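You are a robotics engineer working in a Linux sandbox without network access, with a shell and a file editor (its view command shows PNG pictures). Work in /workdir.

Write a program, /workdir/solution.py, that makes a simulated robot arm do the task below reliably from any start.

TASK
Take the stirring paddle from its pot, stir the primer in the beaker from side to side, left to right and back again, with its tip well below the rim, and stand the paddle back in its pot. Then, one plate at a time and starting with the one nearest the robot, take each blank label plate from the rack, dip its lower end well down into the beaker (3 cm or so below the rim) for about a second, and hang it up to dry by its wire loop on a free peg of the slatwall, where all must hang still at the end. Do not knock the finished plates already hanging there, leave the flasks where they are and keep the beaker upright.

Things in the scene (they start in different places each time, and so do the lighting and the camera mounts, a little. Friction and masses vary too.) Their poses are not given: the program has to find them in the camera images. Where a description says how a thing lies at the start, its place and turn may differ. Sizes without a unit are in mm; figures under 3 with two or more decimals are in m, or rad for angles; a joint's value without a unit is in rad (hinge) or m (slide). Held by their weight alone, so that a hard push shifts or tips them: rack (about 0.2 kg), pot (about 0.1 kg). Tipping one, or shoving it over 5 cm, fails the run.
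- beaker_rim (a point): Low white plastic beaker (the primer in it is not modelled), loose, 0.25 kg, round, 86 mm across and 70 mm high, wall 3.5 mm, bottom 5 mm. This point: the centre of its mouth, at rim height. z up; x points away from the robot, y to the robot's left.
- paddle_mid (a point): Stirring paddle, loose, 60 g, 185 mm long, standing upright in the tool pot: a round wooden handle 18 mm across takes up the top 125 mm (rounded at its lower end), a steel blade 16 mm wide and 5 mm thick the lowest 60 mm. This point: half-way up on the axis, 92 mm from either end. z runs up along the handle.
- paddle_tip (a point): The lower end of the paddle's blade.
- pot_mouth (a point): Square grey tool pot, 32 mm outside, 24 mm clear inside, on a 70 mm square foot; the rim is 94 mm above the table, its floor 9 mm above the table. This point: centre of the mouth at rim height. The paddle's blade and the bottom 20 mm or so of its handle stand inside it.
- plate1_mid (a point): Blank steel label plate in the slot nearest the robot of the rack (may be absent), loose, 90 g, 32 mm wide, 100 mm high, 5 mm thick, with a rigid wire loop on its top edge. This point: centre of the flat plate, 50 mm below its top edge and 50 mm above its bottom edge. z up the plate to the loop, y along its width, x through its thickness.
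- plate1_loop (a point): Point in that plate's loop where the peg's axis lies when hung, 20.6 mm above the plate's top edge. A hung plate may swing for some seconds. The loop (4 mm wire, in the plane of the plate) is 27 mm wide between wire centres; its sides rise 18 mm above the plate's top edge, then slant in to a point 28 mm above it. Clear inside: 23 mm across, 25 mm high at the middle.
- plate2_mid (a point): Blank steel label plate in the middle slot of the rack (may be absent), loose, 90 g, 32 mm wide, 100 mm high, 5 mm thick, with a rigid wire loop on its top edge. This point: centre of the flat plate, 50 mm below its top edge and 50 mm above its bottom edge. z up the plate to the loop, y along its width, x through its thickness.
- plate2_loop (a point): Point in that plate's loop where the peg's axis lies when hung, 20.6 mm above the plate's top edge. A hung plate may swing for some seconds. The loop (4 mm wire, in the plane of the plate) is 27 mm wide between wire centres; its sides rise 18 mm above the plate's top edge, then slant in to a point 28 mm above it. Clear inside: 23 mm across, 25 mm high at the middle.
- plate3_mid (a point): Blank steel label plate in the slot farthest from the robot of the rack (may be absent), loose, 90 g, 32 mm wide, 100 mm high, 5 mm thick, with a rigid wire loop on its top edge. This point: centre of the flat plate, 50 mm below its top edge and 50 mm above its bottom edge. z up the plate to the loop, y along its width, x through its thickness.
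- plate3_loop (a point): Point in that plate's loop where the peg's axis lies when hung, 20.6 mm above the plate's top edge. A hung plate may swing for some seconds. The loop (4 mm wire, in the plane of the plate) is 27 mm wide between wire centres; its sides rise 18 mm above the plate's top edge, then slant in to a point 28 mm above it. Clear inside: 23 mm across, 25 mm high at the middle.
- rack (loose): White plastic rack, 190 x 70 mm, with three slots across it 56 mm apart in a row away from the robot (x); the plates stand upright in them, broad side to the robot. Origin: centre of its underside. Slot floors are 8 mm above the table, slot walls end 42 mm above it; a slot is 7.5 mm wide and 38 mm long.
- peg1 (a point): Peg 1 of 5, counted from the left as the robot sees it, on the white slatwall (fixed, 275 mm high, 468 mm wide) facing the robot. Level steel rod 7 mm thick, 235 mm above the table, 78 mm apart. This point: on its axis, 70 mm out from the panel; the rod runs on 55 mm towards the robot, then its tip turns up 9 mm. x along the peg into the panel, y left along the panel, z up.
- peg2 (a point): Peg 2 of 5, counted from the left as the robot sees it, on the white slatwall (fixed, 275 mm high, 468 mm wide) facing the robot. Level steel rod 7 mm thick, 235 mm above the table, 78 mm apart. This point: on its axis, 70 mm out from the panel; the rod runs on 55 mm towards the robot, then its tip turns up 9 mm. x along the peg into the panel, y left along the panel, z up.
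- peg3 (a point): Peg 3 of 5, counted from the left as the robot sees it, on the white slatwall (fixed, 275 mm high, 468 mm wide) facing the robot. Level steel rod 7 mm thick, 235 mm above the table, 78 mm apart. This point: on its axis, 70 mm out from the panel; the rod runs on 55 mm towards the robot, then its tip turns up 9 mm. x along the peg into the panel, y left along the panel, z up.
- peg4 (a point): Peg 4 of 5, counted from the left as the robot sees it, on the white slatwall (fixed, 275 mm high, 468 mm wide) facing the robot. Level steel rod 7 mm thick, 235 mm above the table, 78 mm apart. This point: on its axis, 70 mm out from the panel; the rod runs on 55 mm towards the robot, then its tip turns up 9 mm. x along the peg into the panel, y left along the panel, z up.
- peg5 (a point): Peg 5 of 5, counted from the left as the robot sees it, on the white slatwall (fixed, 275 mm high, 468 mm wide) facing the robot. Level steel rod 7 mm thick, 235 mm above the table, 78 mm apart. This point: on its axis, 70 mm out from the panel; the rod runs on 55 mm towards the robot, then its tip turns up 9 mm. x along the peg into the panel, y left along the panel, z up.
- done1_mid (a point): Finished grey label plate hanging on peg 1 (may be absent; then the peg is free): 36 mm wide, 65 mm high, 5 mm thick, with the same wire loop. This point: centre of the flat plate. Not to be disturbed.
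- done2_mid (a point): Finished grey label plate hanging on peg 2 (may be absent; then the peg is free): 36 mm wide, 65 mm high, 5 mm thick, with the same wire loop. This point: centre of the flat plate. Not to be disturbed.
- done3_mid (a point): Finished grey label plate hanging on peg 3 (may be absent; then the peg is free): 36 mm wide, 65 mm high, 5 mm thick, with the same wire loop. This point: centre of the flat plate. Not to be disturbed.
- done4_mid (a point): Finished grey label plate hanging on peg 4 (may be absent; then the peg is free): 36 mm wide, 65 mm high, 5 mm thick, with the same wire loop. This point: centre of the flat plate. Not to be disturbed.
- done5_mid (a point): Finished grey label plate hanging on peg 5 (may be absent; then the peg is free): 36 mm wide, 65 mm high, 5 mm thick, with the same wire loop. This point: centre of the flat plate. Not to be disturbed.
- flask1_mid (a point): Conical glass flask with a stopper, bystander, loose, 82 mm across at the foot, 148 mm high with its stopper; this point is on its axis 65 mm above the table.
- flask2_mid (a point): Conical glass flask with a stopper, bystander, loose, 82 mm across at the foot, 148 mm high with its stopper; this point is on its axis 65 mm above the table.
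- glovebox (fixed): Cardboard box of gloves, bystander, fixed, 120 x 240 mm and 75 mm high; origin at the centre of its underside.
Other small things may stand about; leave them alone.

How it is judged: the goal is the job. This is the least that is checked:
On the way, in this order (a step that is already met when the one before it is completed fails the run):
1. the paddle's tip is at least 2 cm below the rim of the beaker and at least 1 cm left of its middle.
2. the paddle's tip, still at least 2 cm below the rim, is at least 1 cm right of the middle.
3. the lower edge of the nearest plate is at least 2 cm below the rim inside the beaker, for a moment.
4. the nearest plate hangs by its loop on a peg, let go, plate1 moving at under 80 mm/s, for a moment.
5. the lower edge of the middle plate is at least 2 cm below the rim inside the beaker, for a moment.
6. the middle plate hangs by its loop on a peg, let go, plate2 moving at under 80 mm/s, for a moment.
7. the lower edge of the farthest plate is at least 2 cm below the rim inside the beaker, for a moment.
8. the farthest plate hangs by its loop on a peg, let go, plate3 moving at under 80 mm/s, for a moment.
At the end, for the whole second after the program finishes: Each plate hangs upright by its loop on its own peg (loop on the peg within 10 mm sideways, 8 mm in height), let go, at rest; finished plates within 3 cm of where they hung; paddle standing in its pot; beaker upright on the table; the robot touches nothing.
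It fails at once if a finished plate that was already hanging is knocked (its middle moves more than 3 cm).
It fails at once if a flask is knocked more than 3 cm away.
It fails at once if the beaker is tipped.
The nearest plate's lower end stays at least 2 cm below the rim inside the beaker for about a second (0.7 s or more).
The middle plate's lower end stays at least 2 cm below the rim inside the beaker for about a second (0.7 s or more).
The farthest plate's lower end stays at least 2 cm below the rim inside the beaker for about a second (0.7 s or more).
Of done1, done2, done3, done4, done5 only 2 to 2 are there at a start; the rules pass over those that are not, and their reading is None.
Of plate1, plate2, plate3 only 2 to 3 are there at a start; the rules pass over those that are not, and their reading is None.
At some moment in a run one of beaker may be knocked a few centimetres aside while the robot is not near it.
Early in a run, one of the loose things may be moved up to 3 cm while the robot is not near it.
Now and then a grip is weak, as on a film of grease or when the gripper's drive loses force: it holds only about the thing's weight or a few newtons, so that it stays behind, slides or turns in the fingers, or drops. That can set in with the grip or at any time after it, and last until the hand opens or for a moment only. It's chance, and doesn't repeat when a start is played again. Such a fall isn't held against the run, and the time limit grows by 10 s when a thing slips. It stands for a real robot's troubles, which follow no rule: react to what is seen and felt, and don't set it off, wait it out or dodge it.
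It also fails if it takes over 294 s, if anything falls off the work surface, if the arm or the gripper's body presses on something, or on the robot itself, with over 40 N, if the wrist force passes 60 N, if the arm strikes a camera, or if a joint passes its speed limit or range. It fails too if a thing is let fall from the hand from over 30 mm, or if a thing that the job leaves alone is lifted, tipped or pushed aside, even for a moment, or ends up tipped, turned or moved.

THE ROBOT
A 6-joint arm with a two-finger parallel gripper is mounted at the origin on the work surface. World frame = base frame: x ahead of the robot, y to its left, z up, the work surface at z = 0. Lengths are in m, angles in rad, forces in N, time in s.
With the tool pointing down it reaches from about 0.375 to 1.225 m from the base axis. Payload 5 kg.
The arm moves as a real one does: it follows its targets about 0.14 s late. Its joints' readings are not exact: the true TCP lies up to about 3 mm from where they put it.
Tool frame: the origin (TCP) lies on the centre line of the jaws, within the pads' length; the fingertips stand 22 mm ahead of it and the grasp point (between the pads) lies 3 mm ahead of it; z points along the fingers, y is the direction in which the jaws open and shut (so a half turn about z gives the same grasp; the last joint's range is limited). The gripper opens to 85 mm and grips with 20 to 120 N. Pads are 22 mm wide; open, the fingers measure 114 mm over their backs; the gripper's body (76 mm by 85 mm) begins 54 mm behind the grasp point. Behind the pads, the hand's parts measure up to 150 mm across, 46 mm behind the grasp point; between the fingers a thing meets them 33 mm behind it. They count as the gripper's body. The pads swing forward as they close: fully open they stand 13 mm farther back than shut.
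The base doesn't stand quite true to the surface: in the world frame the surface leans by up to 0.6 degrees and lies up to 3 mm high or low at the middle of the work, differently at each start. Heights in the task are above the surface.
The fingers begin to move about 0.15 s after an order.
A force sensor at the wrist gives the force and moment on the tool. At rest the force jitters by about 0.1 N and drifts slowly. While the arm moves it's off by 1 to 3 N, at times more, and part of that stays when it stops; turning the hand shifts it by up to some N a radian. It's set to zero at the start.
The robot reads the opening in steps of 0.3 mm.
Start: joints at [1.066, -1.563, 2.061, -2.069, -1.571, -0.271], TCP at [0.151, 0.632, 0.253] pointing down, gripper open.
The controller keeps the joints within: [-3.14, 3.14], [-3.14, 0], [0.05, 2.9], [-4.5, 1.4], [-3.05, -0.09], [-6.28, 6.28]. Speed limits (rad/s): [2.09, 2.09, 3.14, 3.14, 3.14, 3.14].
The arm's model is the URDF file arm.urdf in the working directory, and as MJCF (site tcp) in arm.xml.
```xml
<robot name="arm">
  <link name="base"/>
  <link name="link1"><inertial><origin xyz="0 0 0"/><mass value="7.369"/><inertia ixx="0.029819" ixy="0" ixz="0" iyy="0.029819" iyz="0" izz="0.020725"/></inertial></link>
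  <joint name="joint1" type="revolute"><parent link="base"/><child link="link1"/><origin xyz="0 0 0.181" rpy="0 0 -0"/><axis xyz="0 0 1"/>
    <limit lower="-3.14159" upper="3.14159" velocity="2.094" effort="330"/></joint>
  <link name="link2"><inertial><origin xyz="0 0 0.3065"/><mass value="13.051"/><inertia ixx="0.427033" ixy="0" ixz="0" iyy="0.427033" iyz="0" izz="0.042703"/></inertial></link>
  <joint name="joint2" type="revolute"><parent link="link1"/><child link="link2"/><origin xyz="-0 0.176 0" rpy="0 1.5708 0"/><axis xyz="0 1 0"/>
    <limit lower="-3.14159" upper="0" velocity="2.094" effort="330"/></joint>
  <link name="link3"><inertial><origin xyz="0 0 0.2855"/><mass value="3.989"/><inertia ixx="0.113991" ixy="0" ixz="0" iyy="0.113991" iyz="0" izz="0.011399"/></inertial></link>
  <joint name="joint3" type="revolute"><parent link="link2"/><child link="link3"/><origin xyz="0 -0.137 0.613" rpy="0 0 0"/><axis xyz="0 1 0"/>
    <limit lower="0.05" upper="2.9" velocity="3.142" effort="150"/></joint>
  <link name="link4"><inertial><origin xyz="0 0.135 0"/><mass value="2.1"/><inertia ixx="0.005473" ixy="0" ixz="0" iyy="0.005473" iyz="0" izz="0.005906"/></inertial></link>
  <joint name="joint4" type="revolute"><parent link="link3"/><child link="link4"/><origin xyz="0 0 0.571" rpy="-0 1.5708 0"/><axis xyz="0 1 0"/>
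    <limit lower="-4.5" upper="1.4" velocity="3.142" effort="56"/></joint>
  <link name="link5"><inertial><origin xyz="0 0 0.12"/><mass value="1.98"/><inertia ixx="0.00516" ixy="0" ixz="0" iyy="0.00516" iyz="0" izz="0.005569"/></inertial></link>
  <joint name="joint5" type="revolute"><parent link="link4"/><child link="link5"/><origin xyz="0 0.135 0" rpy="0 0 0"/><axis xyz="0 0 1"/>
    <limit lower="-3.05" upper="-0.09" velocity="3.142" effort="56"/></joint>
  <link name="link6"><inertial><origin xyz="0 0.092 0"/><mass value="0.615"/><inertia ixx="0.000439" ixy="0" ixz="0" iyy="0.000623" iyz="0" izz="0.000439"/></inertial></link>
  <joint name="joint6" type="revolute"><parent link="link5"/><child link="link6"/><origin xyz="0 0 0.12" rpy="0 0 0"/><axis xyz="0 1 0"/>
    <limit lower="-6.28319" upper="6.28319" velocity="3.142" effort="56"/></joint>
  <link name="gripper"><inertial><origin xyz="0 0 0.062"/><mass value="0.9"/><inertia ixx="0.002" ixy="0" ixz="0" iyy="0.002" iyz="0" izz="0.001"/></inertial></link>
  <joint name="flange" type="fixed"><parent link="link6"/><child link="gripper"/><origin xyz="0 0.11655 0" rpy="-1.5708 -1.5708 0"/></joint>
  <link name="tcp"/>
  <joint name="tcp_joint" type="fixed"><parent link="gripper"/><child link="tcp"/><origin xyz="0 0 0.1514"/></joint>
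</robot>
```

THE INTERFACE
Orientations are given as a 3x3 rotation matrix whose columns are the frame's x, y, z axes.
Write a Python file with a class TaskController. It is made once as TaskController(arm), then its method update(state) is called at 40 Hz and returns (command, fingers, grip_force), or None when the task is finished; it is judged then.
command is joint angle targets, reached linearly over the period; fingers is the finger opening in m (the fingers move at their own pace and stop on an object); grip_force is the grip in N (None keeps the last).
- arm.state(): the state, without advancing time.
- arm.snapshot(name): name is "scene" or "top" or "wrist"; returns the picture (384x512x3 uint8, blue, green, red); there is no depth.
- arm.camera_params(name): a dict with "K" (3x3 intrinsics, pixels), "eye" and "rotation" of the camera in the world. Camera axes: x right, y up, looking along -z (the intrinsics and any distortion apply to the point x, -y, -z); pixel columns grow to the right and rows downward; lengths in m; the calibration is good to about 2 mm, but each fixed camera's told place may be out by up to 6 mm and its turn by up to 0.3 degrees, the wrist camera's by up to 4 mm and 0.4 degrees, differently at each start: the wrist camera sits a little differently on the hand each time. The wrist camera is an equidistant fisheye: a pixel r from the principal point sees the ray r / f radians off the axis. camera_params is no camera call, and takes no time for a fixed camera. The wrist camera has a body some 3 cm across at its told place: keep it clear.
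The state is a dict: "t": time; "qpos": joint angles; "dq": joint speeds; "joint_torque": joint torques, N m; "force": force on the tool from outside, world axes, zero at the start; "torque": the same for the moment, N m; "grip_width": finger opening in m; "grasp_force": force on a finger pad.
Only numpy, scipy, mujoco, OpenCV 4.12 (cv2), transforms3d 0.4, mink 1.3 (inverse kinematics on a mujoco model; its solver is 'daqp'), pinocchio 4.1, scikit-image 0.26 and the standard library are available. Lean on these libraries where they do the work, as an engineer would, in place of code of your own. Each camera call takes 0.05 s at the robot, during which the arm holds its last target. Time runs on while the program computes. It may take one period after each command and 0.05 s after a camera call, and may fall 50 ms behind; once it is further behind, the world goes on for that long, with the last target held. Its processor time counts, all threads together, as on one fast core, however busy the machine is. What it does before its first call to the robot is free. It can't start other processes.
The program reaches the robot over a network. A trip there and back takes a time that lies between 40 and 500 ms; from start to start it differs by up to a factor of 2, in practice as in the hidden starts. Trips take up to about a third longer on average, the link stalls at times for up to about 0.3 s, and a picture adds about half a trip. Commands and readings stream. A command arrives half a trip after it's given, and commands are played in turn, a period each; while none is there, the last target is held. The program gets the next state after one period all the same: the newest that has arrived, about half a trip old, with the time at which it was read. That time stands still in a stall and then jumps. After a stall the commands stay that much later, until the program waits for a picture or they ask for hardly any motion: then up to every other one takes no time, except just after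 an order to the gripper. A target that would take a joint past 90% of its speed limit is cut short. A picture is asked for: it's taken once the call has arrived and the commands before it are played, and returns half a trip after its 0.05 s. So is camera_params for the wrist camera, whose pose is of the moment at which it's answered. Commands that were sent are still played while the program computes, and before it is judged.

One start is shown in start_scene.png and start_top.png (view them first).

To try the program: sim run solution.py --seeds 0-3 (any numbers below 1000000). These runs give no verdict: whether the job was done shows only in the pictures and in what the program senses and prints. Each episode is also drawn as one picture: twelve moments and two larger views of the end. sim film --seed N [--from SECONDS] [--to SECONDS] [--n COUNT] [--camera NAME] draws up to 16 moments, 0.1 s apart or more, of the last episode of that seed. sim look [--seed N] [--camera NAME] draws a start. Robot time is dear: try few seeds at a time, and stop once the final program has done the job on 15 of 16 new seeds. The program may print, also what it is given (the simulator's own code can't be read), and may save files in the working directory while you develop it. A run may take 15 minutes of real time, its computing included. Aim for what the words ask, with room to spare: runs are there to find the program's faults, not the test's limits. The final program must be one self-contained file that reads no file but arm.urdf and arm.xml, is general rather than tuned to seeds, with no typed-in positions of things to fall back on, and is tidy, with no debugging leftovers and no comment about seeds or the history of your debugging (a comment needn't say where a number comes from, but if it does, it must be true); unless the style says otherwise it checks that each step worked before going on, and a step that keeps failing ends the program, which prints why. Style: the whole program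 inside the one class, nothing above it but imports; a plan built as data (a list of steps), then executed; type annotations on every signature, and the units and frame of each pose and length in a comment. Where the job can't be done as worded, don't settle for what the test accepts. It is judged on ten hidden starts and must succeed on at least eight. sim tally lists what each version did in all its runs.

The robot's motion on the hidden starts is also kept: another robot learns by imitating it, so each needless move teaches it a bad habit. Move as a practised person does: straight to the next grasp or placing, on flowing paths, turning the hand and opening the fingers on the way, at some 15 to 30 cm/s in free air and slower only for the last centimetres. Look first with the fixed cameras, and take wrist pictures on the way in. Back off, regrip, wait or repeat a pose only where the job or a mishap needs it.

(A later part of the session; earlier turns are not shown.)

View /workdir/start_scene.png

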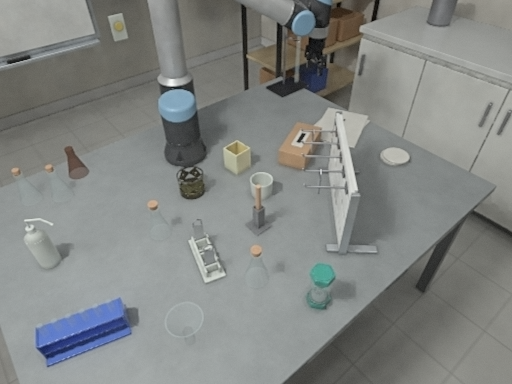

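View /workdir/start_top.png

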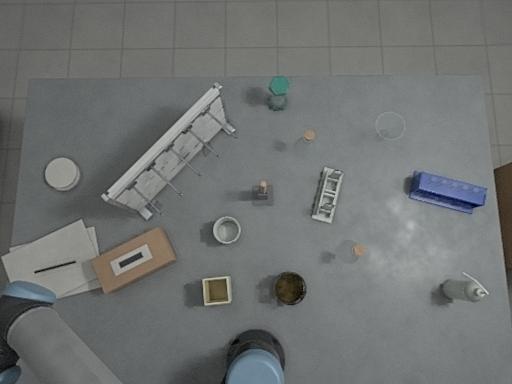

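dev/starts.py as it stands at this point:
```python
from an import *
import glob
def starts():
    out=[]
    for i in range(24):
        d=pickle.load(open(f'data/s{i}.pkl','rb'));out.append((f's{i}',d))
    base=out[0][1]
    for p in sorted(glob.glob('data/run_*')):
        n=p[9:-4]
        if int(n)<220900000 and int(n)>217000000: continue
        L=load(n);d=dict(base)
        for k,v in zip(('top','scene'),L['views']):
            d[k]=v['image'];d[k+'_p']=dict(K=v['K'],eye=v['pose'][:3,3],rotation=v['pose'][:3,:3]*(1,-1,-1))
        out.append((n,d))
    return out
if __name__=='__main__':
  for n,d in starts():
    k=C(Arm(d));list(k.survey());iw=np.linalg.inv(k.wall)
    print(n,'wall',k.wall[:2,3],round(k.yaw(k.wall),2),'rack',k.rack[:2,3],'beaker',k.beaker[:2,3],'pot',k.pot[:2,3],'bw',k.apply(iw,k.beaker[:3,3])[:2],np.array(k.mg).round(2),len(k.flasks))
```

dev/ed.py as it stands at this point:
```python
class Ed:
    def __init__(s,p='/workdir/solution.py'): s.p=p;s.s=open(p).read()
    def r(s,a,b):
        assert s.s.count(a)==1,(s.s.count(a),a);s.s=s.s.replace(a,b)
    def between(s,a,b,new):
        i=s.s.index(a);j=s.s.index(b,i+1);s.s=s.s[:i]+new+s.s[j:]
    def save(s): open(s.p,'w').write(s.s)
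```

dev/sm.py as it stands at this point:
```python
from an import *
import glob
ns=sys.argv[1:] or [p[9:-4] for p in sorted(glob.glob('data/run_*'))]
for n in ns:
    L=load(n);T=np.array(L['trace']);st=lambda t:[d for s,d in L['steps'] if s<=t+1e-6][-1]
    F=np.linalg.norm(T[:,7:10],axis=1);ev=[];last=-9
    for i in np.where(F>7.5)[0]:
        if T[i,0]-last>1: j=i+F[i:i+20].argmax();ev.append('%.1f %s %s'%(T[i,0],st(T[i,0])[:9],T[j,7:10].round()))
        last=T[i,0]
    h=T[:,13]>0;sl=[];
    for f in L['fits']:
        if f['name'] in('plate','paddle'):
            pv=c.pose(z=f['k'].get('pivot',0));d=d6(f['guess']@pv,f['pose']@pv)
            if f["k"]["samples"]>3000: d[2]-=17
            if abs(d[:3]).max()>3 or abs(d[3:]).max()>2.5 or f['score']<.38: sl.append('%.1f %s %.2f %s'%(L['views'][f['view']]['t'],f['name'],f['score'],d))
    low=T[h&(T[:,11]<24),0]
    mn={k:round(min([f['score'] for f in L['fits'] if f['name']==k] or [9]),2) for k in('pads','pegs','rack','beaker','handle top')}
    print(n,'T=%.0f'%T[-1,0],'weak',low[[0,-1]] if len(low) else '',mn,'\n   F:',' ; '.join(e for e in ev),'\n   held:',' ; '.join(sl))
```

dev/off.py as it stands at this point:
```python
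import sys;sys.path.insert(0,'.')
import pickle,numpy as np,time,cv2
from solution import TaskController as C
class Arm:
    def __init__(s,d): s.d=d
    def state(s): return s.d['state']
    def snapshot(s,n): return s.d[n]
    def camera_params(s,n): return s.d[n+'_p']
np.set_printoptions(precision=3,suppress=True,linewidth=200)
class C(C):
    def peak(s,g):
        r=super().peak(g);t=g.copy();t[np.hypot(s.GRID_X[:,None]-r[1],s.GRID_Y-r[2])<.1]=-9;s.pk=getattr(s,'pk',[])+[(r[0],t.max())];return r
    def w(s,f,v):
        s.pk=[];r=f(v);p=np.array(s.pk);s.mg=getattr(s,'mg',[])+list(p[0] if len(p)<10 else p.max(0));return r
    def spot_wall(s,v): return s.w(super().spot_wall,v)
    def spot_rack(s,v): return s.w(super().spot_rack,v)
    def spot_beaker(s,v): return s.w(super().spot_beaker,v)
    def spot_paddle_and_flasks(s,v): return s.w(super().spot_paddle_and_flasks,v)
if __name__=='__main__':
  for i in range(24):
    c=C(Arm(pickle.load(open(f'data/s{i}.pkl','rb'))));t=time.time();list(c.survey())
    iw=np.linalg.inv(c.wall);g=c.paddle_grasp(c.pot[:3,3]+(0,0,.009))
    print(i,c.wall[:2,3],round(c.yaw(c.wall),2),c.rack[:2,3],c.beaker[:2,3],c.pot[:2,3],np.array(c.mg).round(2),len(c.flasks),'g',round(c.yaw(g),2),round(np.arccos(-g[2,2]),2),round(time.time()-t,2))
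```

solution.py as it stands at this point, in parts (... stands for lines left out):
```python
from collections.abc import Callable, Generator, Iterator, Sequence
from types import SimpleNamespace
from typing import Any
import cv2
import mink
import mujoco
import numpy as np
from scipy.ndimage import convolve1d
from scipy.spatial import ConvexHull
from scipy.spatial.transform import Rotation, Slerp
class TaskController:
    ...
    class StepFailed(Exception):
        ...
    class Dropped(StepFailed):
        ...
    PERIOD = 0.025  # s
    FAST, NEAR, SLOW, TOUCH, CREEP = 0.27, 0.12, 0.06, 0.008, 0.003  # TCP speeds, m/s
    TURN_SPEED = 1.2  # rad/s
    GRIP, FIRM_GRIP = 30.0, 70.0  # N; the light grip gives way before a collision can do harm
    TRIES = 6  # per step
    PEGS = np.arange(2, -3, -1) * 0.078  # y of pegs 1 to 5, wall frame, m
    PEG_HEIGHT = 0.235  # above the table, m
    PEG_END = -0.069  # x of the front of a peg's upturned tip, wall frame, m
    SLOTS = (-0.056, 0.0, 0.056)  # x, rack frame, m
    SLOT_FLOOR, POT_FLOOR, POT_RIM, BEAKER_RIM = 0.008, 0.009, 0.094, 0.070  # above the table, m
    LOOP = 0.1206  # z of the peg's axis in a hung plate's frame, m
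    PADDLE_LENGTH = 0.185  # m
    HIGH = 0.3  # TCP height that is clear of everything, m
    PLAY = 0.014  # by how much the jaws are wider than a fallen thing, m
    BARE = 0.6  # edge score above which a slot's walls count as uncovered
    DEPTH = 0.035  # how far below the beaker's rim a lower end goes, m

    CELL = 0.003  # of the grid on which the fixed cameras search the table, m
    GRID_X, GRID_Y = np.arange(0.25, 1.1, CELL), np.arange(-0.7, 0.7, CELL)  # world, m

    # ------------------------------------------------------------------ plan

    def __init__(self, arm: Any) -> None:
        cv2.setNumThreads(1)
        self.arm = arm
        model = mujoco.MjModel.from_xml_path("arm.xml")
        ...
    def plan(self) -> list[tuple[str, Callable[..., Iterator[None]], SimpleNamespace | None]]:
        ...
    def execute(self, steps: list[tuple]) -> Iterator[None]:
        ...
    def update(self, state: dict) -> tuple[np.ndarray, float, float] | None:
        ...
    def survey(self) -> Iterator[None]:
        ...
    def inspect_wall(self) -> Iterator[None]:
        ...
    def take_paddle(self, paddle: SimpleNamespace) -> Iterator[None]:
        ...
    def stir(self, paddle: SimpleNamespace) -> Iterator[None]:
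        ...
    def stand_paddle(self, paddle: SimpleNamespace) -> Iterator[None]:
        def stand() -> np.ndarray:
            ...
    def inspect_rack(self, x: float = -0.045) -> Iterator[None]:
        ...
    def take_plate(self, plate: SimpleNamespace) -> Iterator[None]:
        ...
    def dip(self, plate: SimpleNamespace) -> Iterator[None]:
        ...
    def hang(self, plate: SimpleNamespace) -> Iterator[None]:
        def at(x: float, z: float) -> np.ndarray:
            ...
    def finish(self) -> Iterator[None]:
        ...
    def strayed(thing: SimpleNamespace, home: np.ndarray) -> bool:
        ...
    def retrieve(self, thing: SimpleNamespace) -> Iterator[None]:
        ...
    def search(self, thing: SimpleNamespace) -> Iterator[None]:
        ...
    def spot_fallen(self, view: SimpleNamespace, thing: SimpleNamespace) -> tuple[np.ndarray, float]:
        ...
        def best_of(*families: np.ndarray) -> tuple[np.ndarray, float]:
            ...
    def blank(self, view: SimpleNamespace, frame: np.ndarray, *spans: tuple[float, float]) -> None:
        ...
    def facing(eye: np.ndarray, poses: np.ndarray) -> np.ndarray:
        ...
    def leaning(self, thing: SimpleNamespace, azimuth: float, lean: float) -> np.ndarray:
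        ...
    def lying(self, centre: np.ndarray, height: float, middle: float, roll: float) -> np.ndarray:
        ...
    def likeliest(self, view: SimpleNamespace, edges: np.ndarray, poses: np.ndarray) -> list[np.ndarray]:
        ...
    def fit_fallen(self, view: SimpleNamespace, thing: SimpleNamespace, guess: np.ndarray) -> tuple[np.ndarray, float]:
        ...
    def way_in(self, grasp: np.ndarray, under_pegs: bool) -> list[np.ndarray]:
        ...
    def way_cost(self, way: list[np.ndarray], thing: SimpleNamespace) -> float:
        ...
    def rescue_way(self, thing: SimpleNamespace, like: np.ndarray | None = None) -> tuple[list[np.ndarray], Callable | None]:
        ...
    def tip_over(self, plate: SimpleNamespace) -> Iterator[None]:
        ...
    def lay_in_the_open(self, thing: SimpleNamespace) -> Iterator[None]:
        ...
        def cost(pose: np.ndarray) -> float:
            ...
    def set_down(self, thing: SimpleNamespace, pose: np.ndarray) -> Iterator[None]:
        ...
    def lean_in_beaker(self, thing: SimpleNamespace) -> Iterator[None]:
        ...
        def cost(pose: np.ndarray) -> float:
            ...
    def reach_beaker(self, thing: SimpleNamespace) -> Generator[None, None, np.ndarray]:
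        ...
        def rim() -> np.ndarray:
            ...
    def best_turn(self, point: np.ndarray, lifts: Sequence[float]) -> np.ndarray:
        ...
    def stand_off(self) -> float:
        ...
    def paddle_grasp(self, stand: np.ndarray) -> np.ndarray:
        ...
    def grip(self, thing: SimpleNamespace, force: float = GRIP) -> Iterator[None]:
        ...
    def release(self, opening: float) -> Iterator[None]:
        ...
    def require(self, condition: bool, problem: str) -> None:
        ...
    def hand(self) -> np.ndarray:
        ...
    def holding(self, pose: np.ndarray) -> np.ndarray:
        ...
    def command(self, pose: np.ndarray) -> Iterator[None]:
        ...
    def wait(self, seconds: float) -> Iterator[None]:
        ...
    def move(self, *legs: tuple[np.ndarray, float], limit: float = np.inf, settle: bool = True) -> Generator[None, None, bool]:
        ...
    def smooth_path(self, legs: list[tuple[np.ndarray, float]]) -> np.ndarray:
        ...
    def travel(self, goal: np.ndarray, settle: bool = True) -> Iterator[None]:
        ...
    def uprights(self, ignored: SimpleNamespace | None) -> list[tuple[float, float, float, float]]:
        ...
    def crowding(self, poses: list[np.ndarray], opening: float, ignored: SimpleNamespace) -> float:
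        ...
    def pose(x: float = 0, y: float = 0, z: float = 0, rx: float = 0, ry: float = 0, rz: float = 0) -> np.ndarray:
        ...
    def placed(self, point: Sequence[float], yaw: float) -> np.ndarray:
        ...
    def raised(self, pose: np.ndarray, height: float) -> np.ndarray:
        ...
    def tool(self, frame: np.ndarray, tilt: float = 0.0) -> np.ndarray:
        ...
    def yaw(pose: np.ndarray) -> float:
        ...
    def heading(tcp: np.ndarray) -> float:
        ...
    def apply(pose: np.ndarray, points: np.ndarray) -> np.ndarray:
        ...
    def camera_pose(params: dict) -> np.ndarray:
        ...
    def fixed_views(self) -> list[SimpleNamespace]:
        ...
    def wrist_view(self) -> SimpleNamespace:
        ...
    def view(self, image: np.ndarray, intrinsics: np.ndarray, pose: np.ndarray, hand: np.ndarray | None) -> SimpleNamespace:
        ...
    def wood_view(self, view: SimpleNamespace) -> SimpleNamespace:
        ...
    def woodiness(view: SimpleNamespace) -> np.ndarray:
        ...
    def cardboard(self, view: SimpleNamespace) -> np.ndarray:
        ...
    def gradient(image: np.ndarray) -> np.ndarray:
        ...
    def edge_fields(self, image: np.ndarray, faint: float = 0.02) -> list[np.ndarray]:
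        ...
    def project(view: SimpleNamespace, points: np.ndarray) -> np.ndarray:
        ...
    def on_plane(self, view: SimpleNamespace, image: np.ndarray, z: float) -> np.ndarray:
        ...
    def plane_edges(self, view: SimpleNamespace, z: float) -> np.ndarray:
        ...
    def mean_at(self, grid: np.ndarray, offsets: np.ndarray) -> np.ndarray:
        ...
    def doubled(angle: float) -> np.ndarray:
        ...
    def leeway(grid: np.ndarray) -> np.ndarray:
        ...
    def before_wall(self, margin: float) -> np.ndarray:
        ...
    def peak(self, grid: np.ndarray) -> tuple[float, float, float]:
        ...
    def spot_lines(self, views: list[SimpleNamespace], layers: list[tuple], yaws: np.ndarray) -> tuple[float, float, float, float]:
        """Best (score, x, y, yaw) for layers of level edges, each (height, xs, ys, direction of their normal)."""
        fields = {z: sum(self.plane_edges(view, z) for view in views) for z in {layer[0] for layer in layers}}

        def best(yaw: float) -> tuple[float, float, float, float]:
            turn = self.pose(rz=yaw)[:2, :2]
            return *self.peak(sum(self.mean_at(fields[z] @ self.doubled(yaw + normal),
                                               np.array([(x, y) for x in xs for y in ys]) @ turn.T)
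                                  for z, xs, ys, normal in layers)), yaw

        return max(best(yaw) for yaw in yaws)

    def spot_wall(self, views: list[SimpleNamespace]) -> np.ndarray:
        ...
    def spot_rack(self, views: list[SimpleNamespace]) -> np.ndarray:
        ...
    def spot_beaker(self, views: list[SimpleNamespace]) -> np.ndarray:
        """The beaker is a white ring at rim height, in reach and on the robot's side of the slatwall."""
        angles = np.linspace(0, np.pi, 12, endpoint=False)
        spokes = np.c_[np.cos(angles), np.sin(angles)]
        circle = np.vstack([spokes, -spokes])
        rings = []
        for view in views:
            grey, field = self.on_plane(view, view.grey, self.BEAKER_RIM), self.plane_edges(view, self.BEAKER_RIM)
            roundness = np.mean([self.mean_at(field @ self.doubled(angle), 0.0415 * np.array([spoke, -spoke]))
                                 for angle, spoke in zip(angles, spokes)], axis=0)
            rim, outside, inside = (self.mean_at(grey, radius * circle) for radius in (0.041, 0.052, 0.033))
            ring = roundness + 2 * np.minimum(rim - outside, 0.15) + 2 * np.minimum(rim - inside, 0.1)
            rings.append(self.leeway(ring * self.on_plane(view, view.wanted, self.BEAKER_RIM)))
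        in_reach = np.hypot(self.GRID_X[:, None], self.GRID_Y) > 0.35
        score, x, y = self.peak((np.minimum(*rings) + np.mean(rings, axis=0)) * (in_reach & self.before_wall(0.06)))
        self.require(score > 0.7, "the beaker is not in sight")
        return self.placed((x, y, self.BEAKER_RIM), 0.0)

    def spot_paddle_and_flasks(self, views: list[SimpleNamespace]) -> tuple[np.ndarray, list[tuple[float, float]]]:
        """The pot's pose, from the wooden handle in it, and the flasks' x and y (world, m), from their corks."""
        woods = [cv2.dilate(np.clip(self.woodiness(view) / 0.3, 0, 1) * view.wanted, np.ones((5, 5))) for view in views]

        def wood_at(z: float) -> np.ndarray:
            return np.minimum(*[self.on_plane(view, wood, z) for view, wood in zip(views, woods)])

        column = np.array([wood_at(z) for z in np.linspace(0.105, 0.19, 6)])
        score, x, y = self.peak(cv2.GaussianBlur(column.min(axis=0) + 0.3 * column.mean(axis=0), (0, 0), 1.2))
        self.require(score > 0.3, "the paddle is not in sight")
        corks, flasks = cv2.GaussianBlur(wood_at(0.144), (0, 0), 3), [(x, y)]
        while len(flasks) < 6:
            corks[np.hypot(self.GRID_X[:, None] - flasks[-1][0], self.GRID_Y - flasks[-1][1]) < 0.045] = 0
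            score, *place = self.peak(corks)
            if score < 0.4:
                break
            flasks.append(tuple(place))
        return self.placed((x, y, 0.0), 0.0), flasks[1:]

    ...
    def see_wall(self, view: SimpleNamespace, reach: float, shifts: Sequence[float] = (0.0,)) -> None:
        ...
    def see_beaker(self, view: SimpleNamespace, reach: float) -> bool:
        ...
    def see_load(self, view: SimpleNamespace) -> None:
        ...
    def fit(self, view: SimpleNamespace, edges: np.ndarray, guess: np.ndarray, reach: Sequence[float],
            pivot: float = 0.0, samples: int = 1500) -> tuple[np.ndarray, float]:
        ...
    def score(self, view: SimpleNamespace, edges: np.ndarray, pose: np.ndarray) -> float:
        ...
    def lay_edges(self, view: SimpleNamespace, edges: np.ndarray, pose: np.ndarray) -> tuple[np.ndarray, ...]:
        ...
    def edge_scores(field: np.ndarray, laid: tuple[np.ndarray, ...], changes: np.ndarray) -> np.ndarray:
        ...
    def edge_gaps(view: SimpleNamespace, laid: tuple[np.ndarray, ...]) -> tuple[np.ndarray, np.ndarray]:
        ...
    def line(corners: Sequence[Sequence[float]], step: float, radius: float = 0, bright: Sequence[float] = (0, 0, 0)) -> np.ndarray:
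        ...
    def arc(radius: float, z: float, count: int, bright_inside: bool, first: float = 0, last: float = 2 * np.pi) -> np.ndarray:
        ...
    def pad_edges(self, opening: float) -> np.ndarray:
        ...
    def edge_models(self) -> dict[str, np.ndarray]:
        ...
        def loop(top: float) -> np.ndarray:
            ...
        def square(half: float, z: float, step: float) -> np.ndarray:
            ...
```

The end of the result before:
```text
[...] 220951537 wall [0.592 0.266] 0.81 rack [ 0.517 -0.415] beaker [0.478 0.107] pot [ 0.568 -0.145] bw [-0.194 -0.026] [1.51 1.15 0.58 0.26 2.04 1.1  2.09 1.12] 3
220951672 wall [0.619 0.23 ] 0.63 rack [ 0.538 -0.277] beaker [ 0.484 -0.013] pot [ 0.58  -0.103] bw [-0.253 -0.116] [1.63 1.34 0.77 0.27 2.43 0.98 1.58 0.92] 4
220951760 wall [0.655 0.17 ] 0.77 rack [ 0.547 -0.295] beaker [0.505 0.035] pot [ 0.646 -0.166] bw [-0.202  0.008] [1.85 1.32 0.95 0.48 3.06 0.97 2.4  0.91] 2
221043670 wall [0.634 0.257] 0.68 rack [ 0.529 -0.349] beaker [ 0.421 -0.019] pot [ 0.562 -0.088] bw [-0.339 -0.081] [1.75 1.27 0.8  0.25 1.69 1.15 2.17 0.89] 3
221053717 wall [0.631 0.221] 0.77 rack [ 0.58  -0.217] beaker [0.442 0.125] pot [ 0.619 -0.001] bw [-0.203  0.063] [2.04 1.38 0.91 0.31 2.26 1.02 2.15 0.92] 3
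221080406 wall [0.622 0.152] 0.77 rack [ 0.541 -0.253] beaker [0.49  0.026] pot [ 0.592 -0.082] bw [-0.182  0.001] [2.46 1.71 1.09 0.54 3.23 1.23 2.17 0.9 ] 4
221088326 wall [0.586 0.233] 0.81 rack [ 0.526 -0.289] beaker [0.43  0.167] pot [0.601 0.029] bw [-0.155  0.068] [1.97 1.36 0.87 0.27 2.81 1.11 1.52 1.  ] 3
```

```bash
cd /workdir; python - <<'E'
import sys;sys.path.insert(0,'dev')
from starts import *
S=dict(starts())
cv2.imwrite('pics/z.png',np.vstack([np.hstack([S[n]['top'],S[n]['scene']]) for n in('s1','220951537','221043670')]))
E
```

View /workdir/pics/z.png

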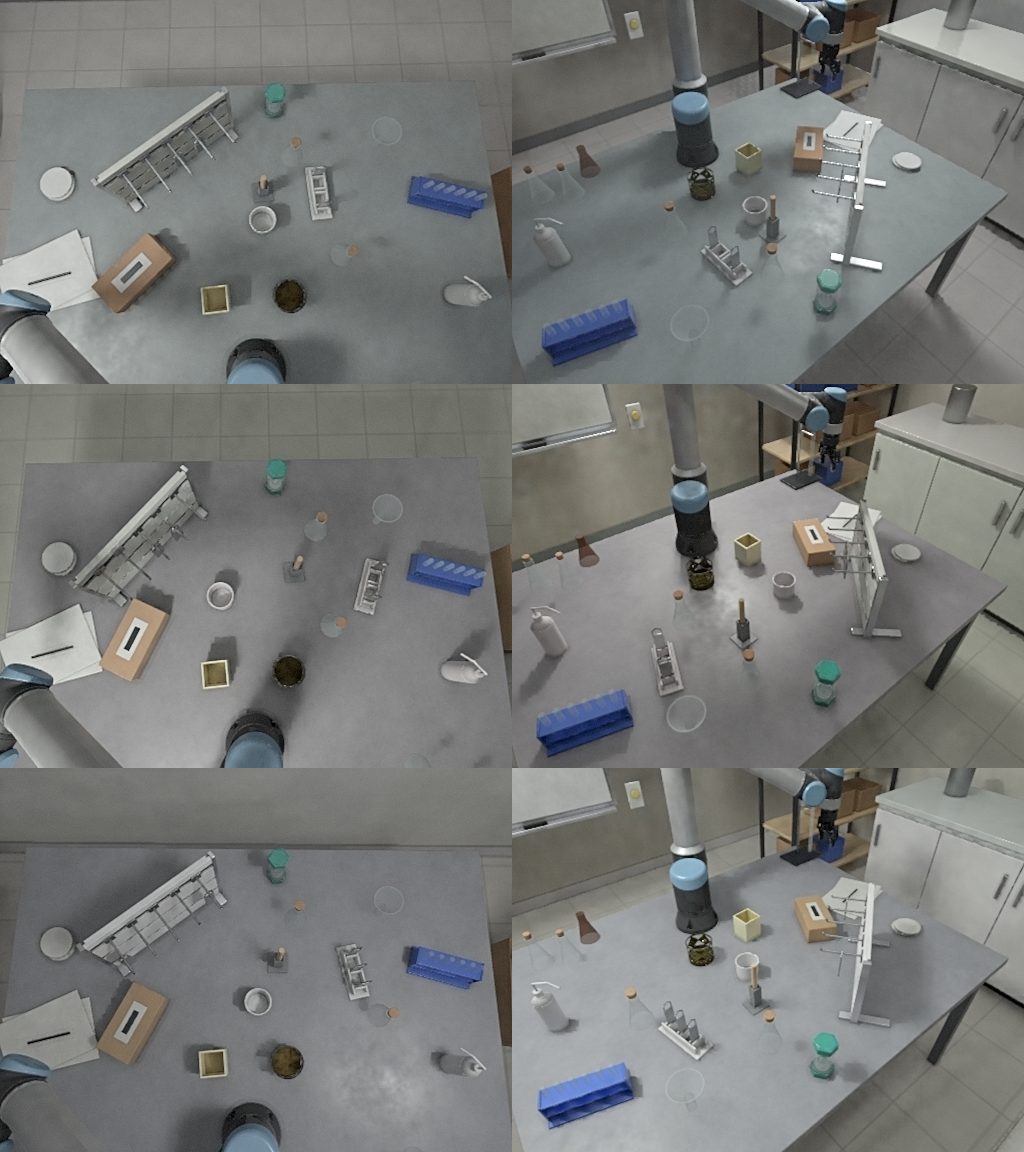

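```bash
cd /workdir/dev && python - <<'E'
from ed import Ed
e=Ed()
e.r('''    GRID_X, GRID_Y = np.arange(0.25, 1.1, CELL), np.arange(-0.7, 0.7, CELL)  # world, m
''','''    GRID_X, GRID_Y = np.arange(0.25, 1.0, CELL), np.arange(-0.7, 0.7, CELL)  # world, m
    IN_REACH = np.hypot(GRID_X[:, None], GRID_Y) > 0.35
''')
e.r('''        in_reach = np.hypot(self.GRID_X[:, None], self.GRID_Y) > 0.35
''','')
e.r("(in_reach & self.before_wall(0.06))","(self.IN_REACH & self.before_wall(0.06))")
e.r("self.peak(cv2.GaussianBlur(column.min(axis=0) + 0.3 * column.mean(axis=0), (0, 0), 1.2))",
"self.peak(cv2.GaussianBlur(column.min(axis=0) + 0.3 * column.mean(axis=0), (0, 0), 1.2) * self.IN_REACH)")
e.between('''        fields = {z: sum(''','''    def spot_wall(''','''        fields = [{z: self.plane_edges(view, z) for z in {layer[0] for layer in layers}} for view in views]

        def best(yaw: float) -> tuple[float, float, float, float]:
            turn = self.pose(rz=yaw)[:2, :2]
            offsets = [np.array([(x, y) for x in xs for y in ys]) @ turn.T for _, xs, ys, _ in layers]
            matches = [sum(self.mean_at(field[z] @ self.doubled(yaw + normal), points)
                           for (z, _, _, normal), points in zip(layers, offsets)) for field in fields]
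            return *self.peak(sum(map(self.leeway, matches)) * self.IN_REACH), yaw

        return max(best(yaw) for yaw in yaws)

''')
e.save()
E
cd ..; time python dev/starts.py; python dev/off.py | head -3
```

```text
s0 wall [0.604 0.191] 0.86 rack [ 0.544 -0.349] beaker [0.424 0.092] pot [ 0.616 -0.016] bw [-0.192  0.072] [2.56 1.64 0.73 0.25 2.58 1.34 1.88 0.9 ] 3
s1 wall [0.619 0.206] 0.63 rack [ 0.574 -0.229] beaker [ 0.466 -0.028] pot [ 0.577 -0.034] bw [-0.262 -0.098] [2.34 1.53 0.85 0.25 2.9  1.18 2.3  0.96] 4
s2 wall [0.595 0.158] 0.68 rack [ 0.538 -0.298] beaker [0.451 0.047] pot [ 0.619 -0.181] bw [-0.182  0.004] [2.54 1.89 1.14 0.46 3.58 1.11 2.36 1.  ] 4
s3 wall [0.589 0.218] 0.77 rack [ 0.517 -0.181] beaker [0.427 0.134] pot [0.535 0.005] bw [-0.175  0.052] [2.84 1.94 0.92 0.24 3.07 1.37 2.08 0.82] 3
s4 wall [0.607 0.191] 0.63 rack [ 0.541 -0.259] beaker [0.436 0.086] pot [ 0.589 -0.01 ] bw [-0.2    0.017] [2.08 1.55 1.   0.23 3.23 1.19 2.04 1.1 ] 3
s5 wall [0.625 0.122] 0.72 rack [ 0.466 -0.343] beaker [ 0.412 -0.067] pot [ 0.616 -0.151] bw [-0.285 -0.   ] [2.57 1.84 0.83 0.32 3.34 1.45 2.38 1.02] 3
s6 wall [0.619 0.167] 0.68 rack [ 0.517 -0.217] beaker [0.424 0.017] pot [ 0.586 -0.055] bw [-0.246  0.006] [2.77 1.96 1.13 0.27 2.58 1.15 2.26 0.93] 3
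s7 wall [0.634 0.212] 0.72 rack [ 0.529 -0.181] beaker [0.466 0.158] pot [ 0.622 -0.049] bw [-0.162  0.071] [1.73 1.3  0.83 0.26 2.82 1.05 1.75 0.95] 4
s8 wall [0.619 0.122] 0.81 rack [ 0.55  -0.238] beaker [0.454 0.059] pot [ 0.625 -0.019] bw [-0.159  0.077] [1.85 1.34 0.86 0.27 2.93 1.19 2.26 0.96] 3
s9 wall [0.571 0.242] 0.81 rack [ 0.523 -0.343] beaker [0.421 0.125] pot [ 0.571 -0.079] bw [-0.188  0.029] [2.84 1.9  0.82 0.31 3.53 1.14 2.25 0.9 ] 4
s10 wall [0.622 0.11 ] 0.68 rack [ 0.484 -0.331] beaker [0.454 0.044] pot [ 0.595 -0.07 ] bw [-0.172  0.054] [2.06 1.53 0.91 0.28 2.89 1.15 1.87 0.81] 2
s11 wall [0.592 0.263] 0.63 rack [ 0.52  -0.244] beaker [0.424 0.035] pot [ 0.619 -0.031] bw [-0.27  -0.084] [1.82 1.32 0.91 0.31 2.68 1.22 2.24 1.17] 4
s12 wall [0.628 0.233] 0.68 rack [ 0.529 -0.169] beaker [0.418 0.152] pot [ 0.502 -0.031] bw [-0.214  0.069] [2.77 1.9  0.85 0.24 3.08 1.33 2.25 0.87] 4
s13 wall [0.607 0.134] 0.68 rack [ 0.553 -0.292] beaker [0.469 0.017] pot [ 0.592 -0.136] bw [-0.181 -0.004] [1.93 1.62 0.93 0.45 2.88 1.11 2.25 0.95] 2
s14 wall [0.637 0.086] 0.86 rack [ 0.553 -0.385] beaker [ 0.427 -0.031] pot [ 0.595 -0.172] bw [-0.226  0.083] [2.82 1.95 0.67 0.46 2.57 1.13 1.99 0.83] 3
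s15 wall [0.577 0.197] 0.63 rack [ 0.544 -0.373] beaker [0.448 0.098] pot [ 0.526 -0.136] bw [-0.163 -0.003] [2.38 1.89 0.72 0.3  2.66 1.13 2.1  0.89] 3
s16 wall [0.625 0.101] 0.72 rack [ 0.529 -0.373] beaker [ 0.487 -0.028] pot [ 0.535 -0.19 ] bw [-0.189 -0.005] [1.76 1.33 1.   0.25 2.75 1.02 2.3  0.89] 5
s17 wall [0.607 0.233] 0.72 rack [ 0.556 -0.268] beaker [ 0.424 -0.022] pot [ 0.535 -0.067] bw [-0.306 -0.07 ] [2.48 1.74 0.75 0.23 2.67 1.07 2.01 0.9 ] 4
s18 wall [0.604 0.26 ] 0.68 rack [ 0.538 -0.19 ] beaker [0.469 0.005] pot [ 0.592 -0.031] bw [-0.265 -0.113] [2.1  1.63 0.87 0.31 2.95 1.39 2.11 1.13] 3
s19 wall [0.586 0.236] 0.63 rack [ 0.493 -0.286] beaker [0.448 0.014] pot [ 0.484 -0.154] bw [-0.243 -0.097] [1.74 1.42 1.13 0.35 2.92 1.29 2.24 0.82] 3
s20 wall [0.616 0.263] 0.77 rack [ 0.559 -0.34 ] beaker [0.502 0.05 ] pot [ 0.571 -0.061] bw [-0.23  -0.074] [2.03 1.4  0.94 0.54 2.88 1.24 2.12 1.05] 3
s21 wall [0.619 0.179] 0.68 rack [ 0.577 -0.289] beaker [0.439 0.023] pot [ 0.616 -0.043] bw [-0.238 -0.008] [2.67 1.96 0.74 0.36 2.25 1.16 2.24 0.83] 3
s22 wall [0.568 0.233] 0.81 rack [ 0.544 -0.301] beaker [0.424 0.08 ] pot [ 0.553 -0.013] bw [-0.21 -0.  ] [2.64 1.86 0.84 0.29 2.92 1.23 2.01 0.91] 3
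s23 wall [0.631 0.113] 0.68 rack [ 0.592 -0.313] beaker [ 0.481 -0.034] pot [ 0.655 -0.094] bw [-0.209 -0.02 ] [2.53 1.87 1.01 0.42 2.46 1.1  2.06 1.04] 4
220951444 wall [0.598 0.209] 0.72 rack [ 0.439 -0.304] beaker [0.451 0.197] pot [ 0.487 -0.085] bw [-0.118  0.088] [1.85 1.48 0.97 0.27 2.93 0.97 1.63 0.96] 3
220951537 wall [0.586 0.272] 0.81 rack [ 0.514 -0.406] beaker [0.478 0.107] pot [ 0.568 -0.145] bw [-0.194 -0.035] [1.99 1.51 0.58 0.26 2.88 1.16 2.09 1.12] 3
220951672 wall [0.625 0.239] 0.63 rack [ 0.538 -0.277] beaker [ 0.484 -0.013] pot [ 0.58  -0.103] bw [-0.263 -0.119] [1.96 1.61 0.77 0.27 2.56 1.16 1.58 0.92] 4
220951760 wall [0.655 0.17 ] 0.77 rack [ 0.547 -0.295] beaker [0.505 0.035] pot [ 0.646 -0.166] bw [-0.202  0.008] [1.86 1.32 0.95 0.48 3.11 1.02 2.4  0.91] 2
221043670 wall [0.634 0.257] 0.68 rack [ 0.532 -0.349] beaker [ 0.421 -0.019] pot [ 0.562 -0.088] bw [-0.339 -0.081] [2.07 1.44 0.8  0.25 2.34 1.08 2.17 0.89] 3
221053717 wall [0.625 0.212] 0.77 rack [ 0.568 -0.223] beaker [0.442 0.125] pot [ 0.619 -0.001] bw [-0.192  0.065] [2.64 1.83 0.91 0.31 2.49 0.95 2.15 0.92] 3
221080406 wall [0.622 0.152] 0.77 rack [ 0.541 -0.253] beaker [0.49  0.026] pot [ 0.592 -0.082] bw [-0.182  0.001] [2.64 1.85 1.09 0.38 3.3  1.14 2.17 0.9 ] 4
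221088326 wall [0.583 0.233] 0.81 rack [ 0.526 -0.289] beaker [0.43  0.167] pot [0.601 0.029] bw [-0.153  0.066] [2.13 1.54 0.87 0.26 3.   1.17 1.52 1.  ] 3
0 [0.604 0.191] 0.86 [ 0.544 -0.349] [0.424 0.092] [ 0.616 -0.016] [2.56 1.64 0.73 0.25 2.58 1.34 1.88 0.9 ] 3 g -0.03 0.0 1.24
1 [0.619 0.206] 0.63 [ 0.574 -0.229] [ 0.466 -0.028] [ 0.577 -0.034] [2.34 1.53 0.85 0.25 2.9  1.18 2.3  0.96] 4 g -0.06 0.0 1.18
2 [0.595 0.158] 0.68 [ 0.538 -0.298] [0.451 0.047] [ 0.619 -0.181] [2.54 1.89 1.14 0.46 3.58 1.11 2.36 1.  ] 4 g -0.28 0.0 1.42

real	0m38.296s
user	0m46.882s
sys	0m1.271s
```

```bash
cd /workdir; python dev/an.py 220951444 18 36; python dev/sm.py 220951444 220951537 220951672 220951760 221043670 221080406 221088326
```

View /workdir/pics/z.png

View /workdir/pics/p.png

```text
7 19.4 look into the rack 0.75 [-2.8 -0.2 -6.1  0.   0.  -1.1] [ 436.2 -304.3   -6.1]
7 19.4 look into the racked -0.0 [ 0.  -3.4  0.1 -0.  -0.3  0. ] [ 380.3 -308.9    1.9]
7 19.4 look into the racked 0.36 [ 0.1 -3.9 -0.1 -0.   0.7  0. ] [ 436.4 -308.2    1.8]
7 19.4 look into the racked 0.42 [ 0.3 -0.2 -0.1  0.  -0.2  0. ] [ 492.5 -303.4    1.7]
8 24.3 dip plate 2 plate 0.37 [-3.5  0.   0.5  0.  -1.1 -0. ] [434.  207.8 115.6]
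8 24.3 dip plate 2 plate 0.56 [-4.7  0.  16.3  2.  -1.6  0. ] [435.1 211.1 114.5]
8 24.3 dip plate 2 beaker 0.7 [-0.5 -1.   2.4  0.   0.   0. ] [455.6 198.4  72.5]
9 30.6 hang plate 2 pegs 0.62 [-1.3  2.5 -2.   0.  -0.1  0.6] [611.2 221.8 234.2]
9 30.6 hang plate 2 plate 0.54 [ 0.1  0.   0.1 -0.  -0.1 -0. ] [445.8 282.8 131.9]
9 30.6 hang plate 2 plate 0.54 [-0.  -0.  17.  -0.3 -0.2  0. ] [446.1 282.4 131.7]
10 34.0 hang plate 2 plate 0.63 [ 1.8 -0.4  2.1  1.1  0.1  0.2] [506.  339.9 112.5]
220951444 T=51 weak  {'pads': 0.81, 'pegs': 0.33, 'rack': 0.75, 'beaker': 0.69, 'handle top': 0.86} 
   F: 29.7 hang plat [  7. -15.   4.] ; 33.1 hang plat [-3. -1. 10.] ; 48.8 hang plat [-5.  3. 11.] 
   held: 9.7 paddle 0.77 [-2.8  0.  -6.3 -0.  -0.3 -0. ] ; 9.7 paddle 0.77 [-4.2 -0.  -8.1 -0.2 -1.  -0. ] ; 15.0 paddle 0.77 [-2.1  0.  -5.7  0.  -0.1  0. ] ; 15.0 paddle 0.77 [-4.6  0.  -8.7 -0.3 -1.3  0. ] ; 24.3 plate 0.37 [-3.5  0.   0.5  0.  -1.1 -0. ] ; 24.3 plate 0.56 [-4.7  0.  -0.7  2.  -1.6  0. ]
220951537 T=50 weak  {'pads': 0.82, 'pegs': 0.33, 'rack': 0.67, 'beaker': 0.54, 'handle top': 0.79} 
   F: 21.3 take plat [-1.  1.  9.] ; 30.9 hang plat [-5.  2. 10.] ; 47.4 hang plat [-5.  2. 11.] 
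   held: 10.0 paddle 0.65 [ -4.   -0.  -25.8   1.    2.8   0. ] ; 15.1 paddle 0.68 [-6.2 -0.  -7.9  0.5 -1.8 -0. ]
220951672 T=59 weak  {'pads': 0.82, 'pegs': 0.29, 'rack': 0.62, 'beaker': 0.62, 'handle top': 0.78} 
   F: 28.1 hang plat [-5.  4. 11.] ; 41.7 hang plat [-5.  4. 12.] ; 56.6 hang plat [-5.  4. 11.] 
   held: 9.1 paddle 0.66 [-4.1  0.  -6.9  0.  -0.6 -0. ] ; 9.1 paddle 0.67 [ -7.1  -0.  -10.4   0.   -1.8   0. ] ; 13.5 paddle 0.66 [-2.   0.  -6.3 -0.   0.3  0. ] ; 13.5 paddle 0.71 [ -7.3   0.  -12.5   0.3  -1.7  -0. ] ; 35.3 plate 0.70 [-3.4 -0.  -1.6  1.6 -0.8 -0. ]
220951760 T=52 weak [20.967 38.408] {'pads': 0.86, 'pegs': 0.29, 'rack': 0.7, 'beaker': 0.57, 'handle top': 0.86} 
   F: 20.7 take plat [-1.  1.  9.] ; 23.6 take plat [0. 1. 8.] ; 32.5 hang plat [-4.  1. 11.] ; 49.5 hang plat [-4.  1. 11.] 
   held: 47.0 plate 0.58 [-0.6 -0.  -1.8 -0.5 -2.7 -0. ]
221043670 T=61 weak  {'pads': 0.84, 'pegs': 0.36, 'rack': 0.55, 'beaker': 0.45, 'handle top': 0.82} 
   F: 29.0 hang plat [-4.  3.  9.] ; 44.1 hang plat [-5.  4. 12.] ; 59.3 hang plat [-4.  3.  9.] 
   held: 9.0 paddle 0.65 [-3.5  0.  -3.6 -0.1 -0.4  0. ] ; 13.5 paddle 0.64 [-3.1  0.  -3.  -0.2 -0.5  0. ]
221080406 T=46 weak  {'pads': 0.83, 'pegs': 0.48, 'rack': 0.74, 'beaker': 0.64, 'handle top': 0.77} 
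   F: 16.8 stand the [-1.  1. 19.] ; 29.5 hang plat [-6.  4. 14.] ; 43.8 hang plat [-5.  3. 12.] 
   held: 10.0 paddle 0.65 [-4.4  0.  -7.4  0.6 -2.   0. ] ; 14.6 paddle 0.68 [-3.5 -0.  -6.6  0.4 -1.6 -0. ]
221088326 T=47 weak  {'pads': 0.84, 'pegs': 0.35, 'rack': 0.68, 'beaker': 0.66, 'handle top': 0.85} 
   F: 30.1 hang plat [-5.  3. 12.] ; 44.5 hang plat [ 0. -2.  9.] 
   held: 9.5 paddle 0.72 [-3.2  0.   0.9  0.3 -1.2 -0. ] ; 42.1 plate 0.47 [ 0.6  0.  -3.5  0.3  1.5 -0. ] ; 46.4 plate 0.33 [0.  0.  0.  0.  0.1 3.5] ; 46.6 plate 0.33 [ 0.   0.   0.  -0.1 -0.1  3.9] ; 46.8 plate 0.34 [ 0.   0.   0.  -0.1 -0.   3.9]
```

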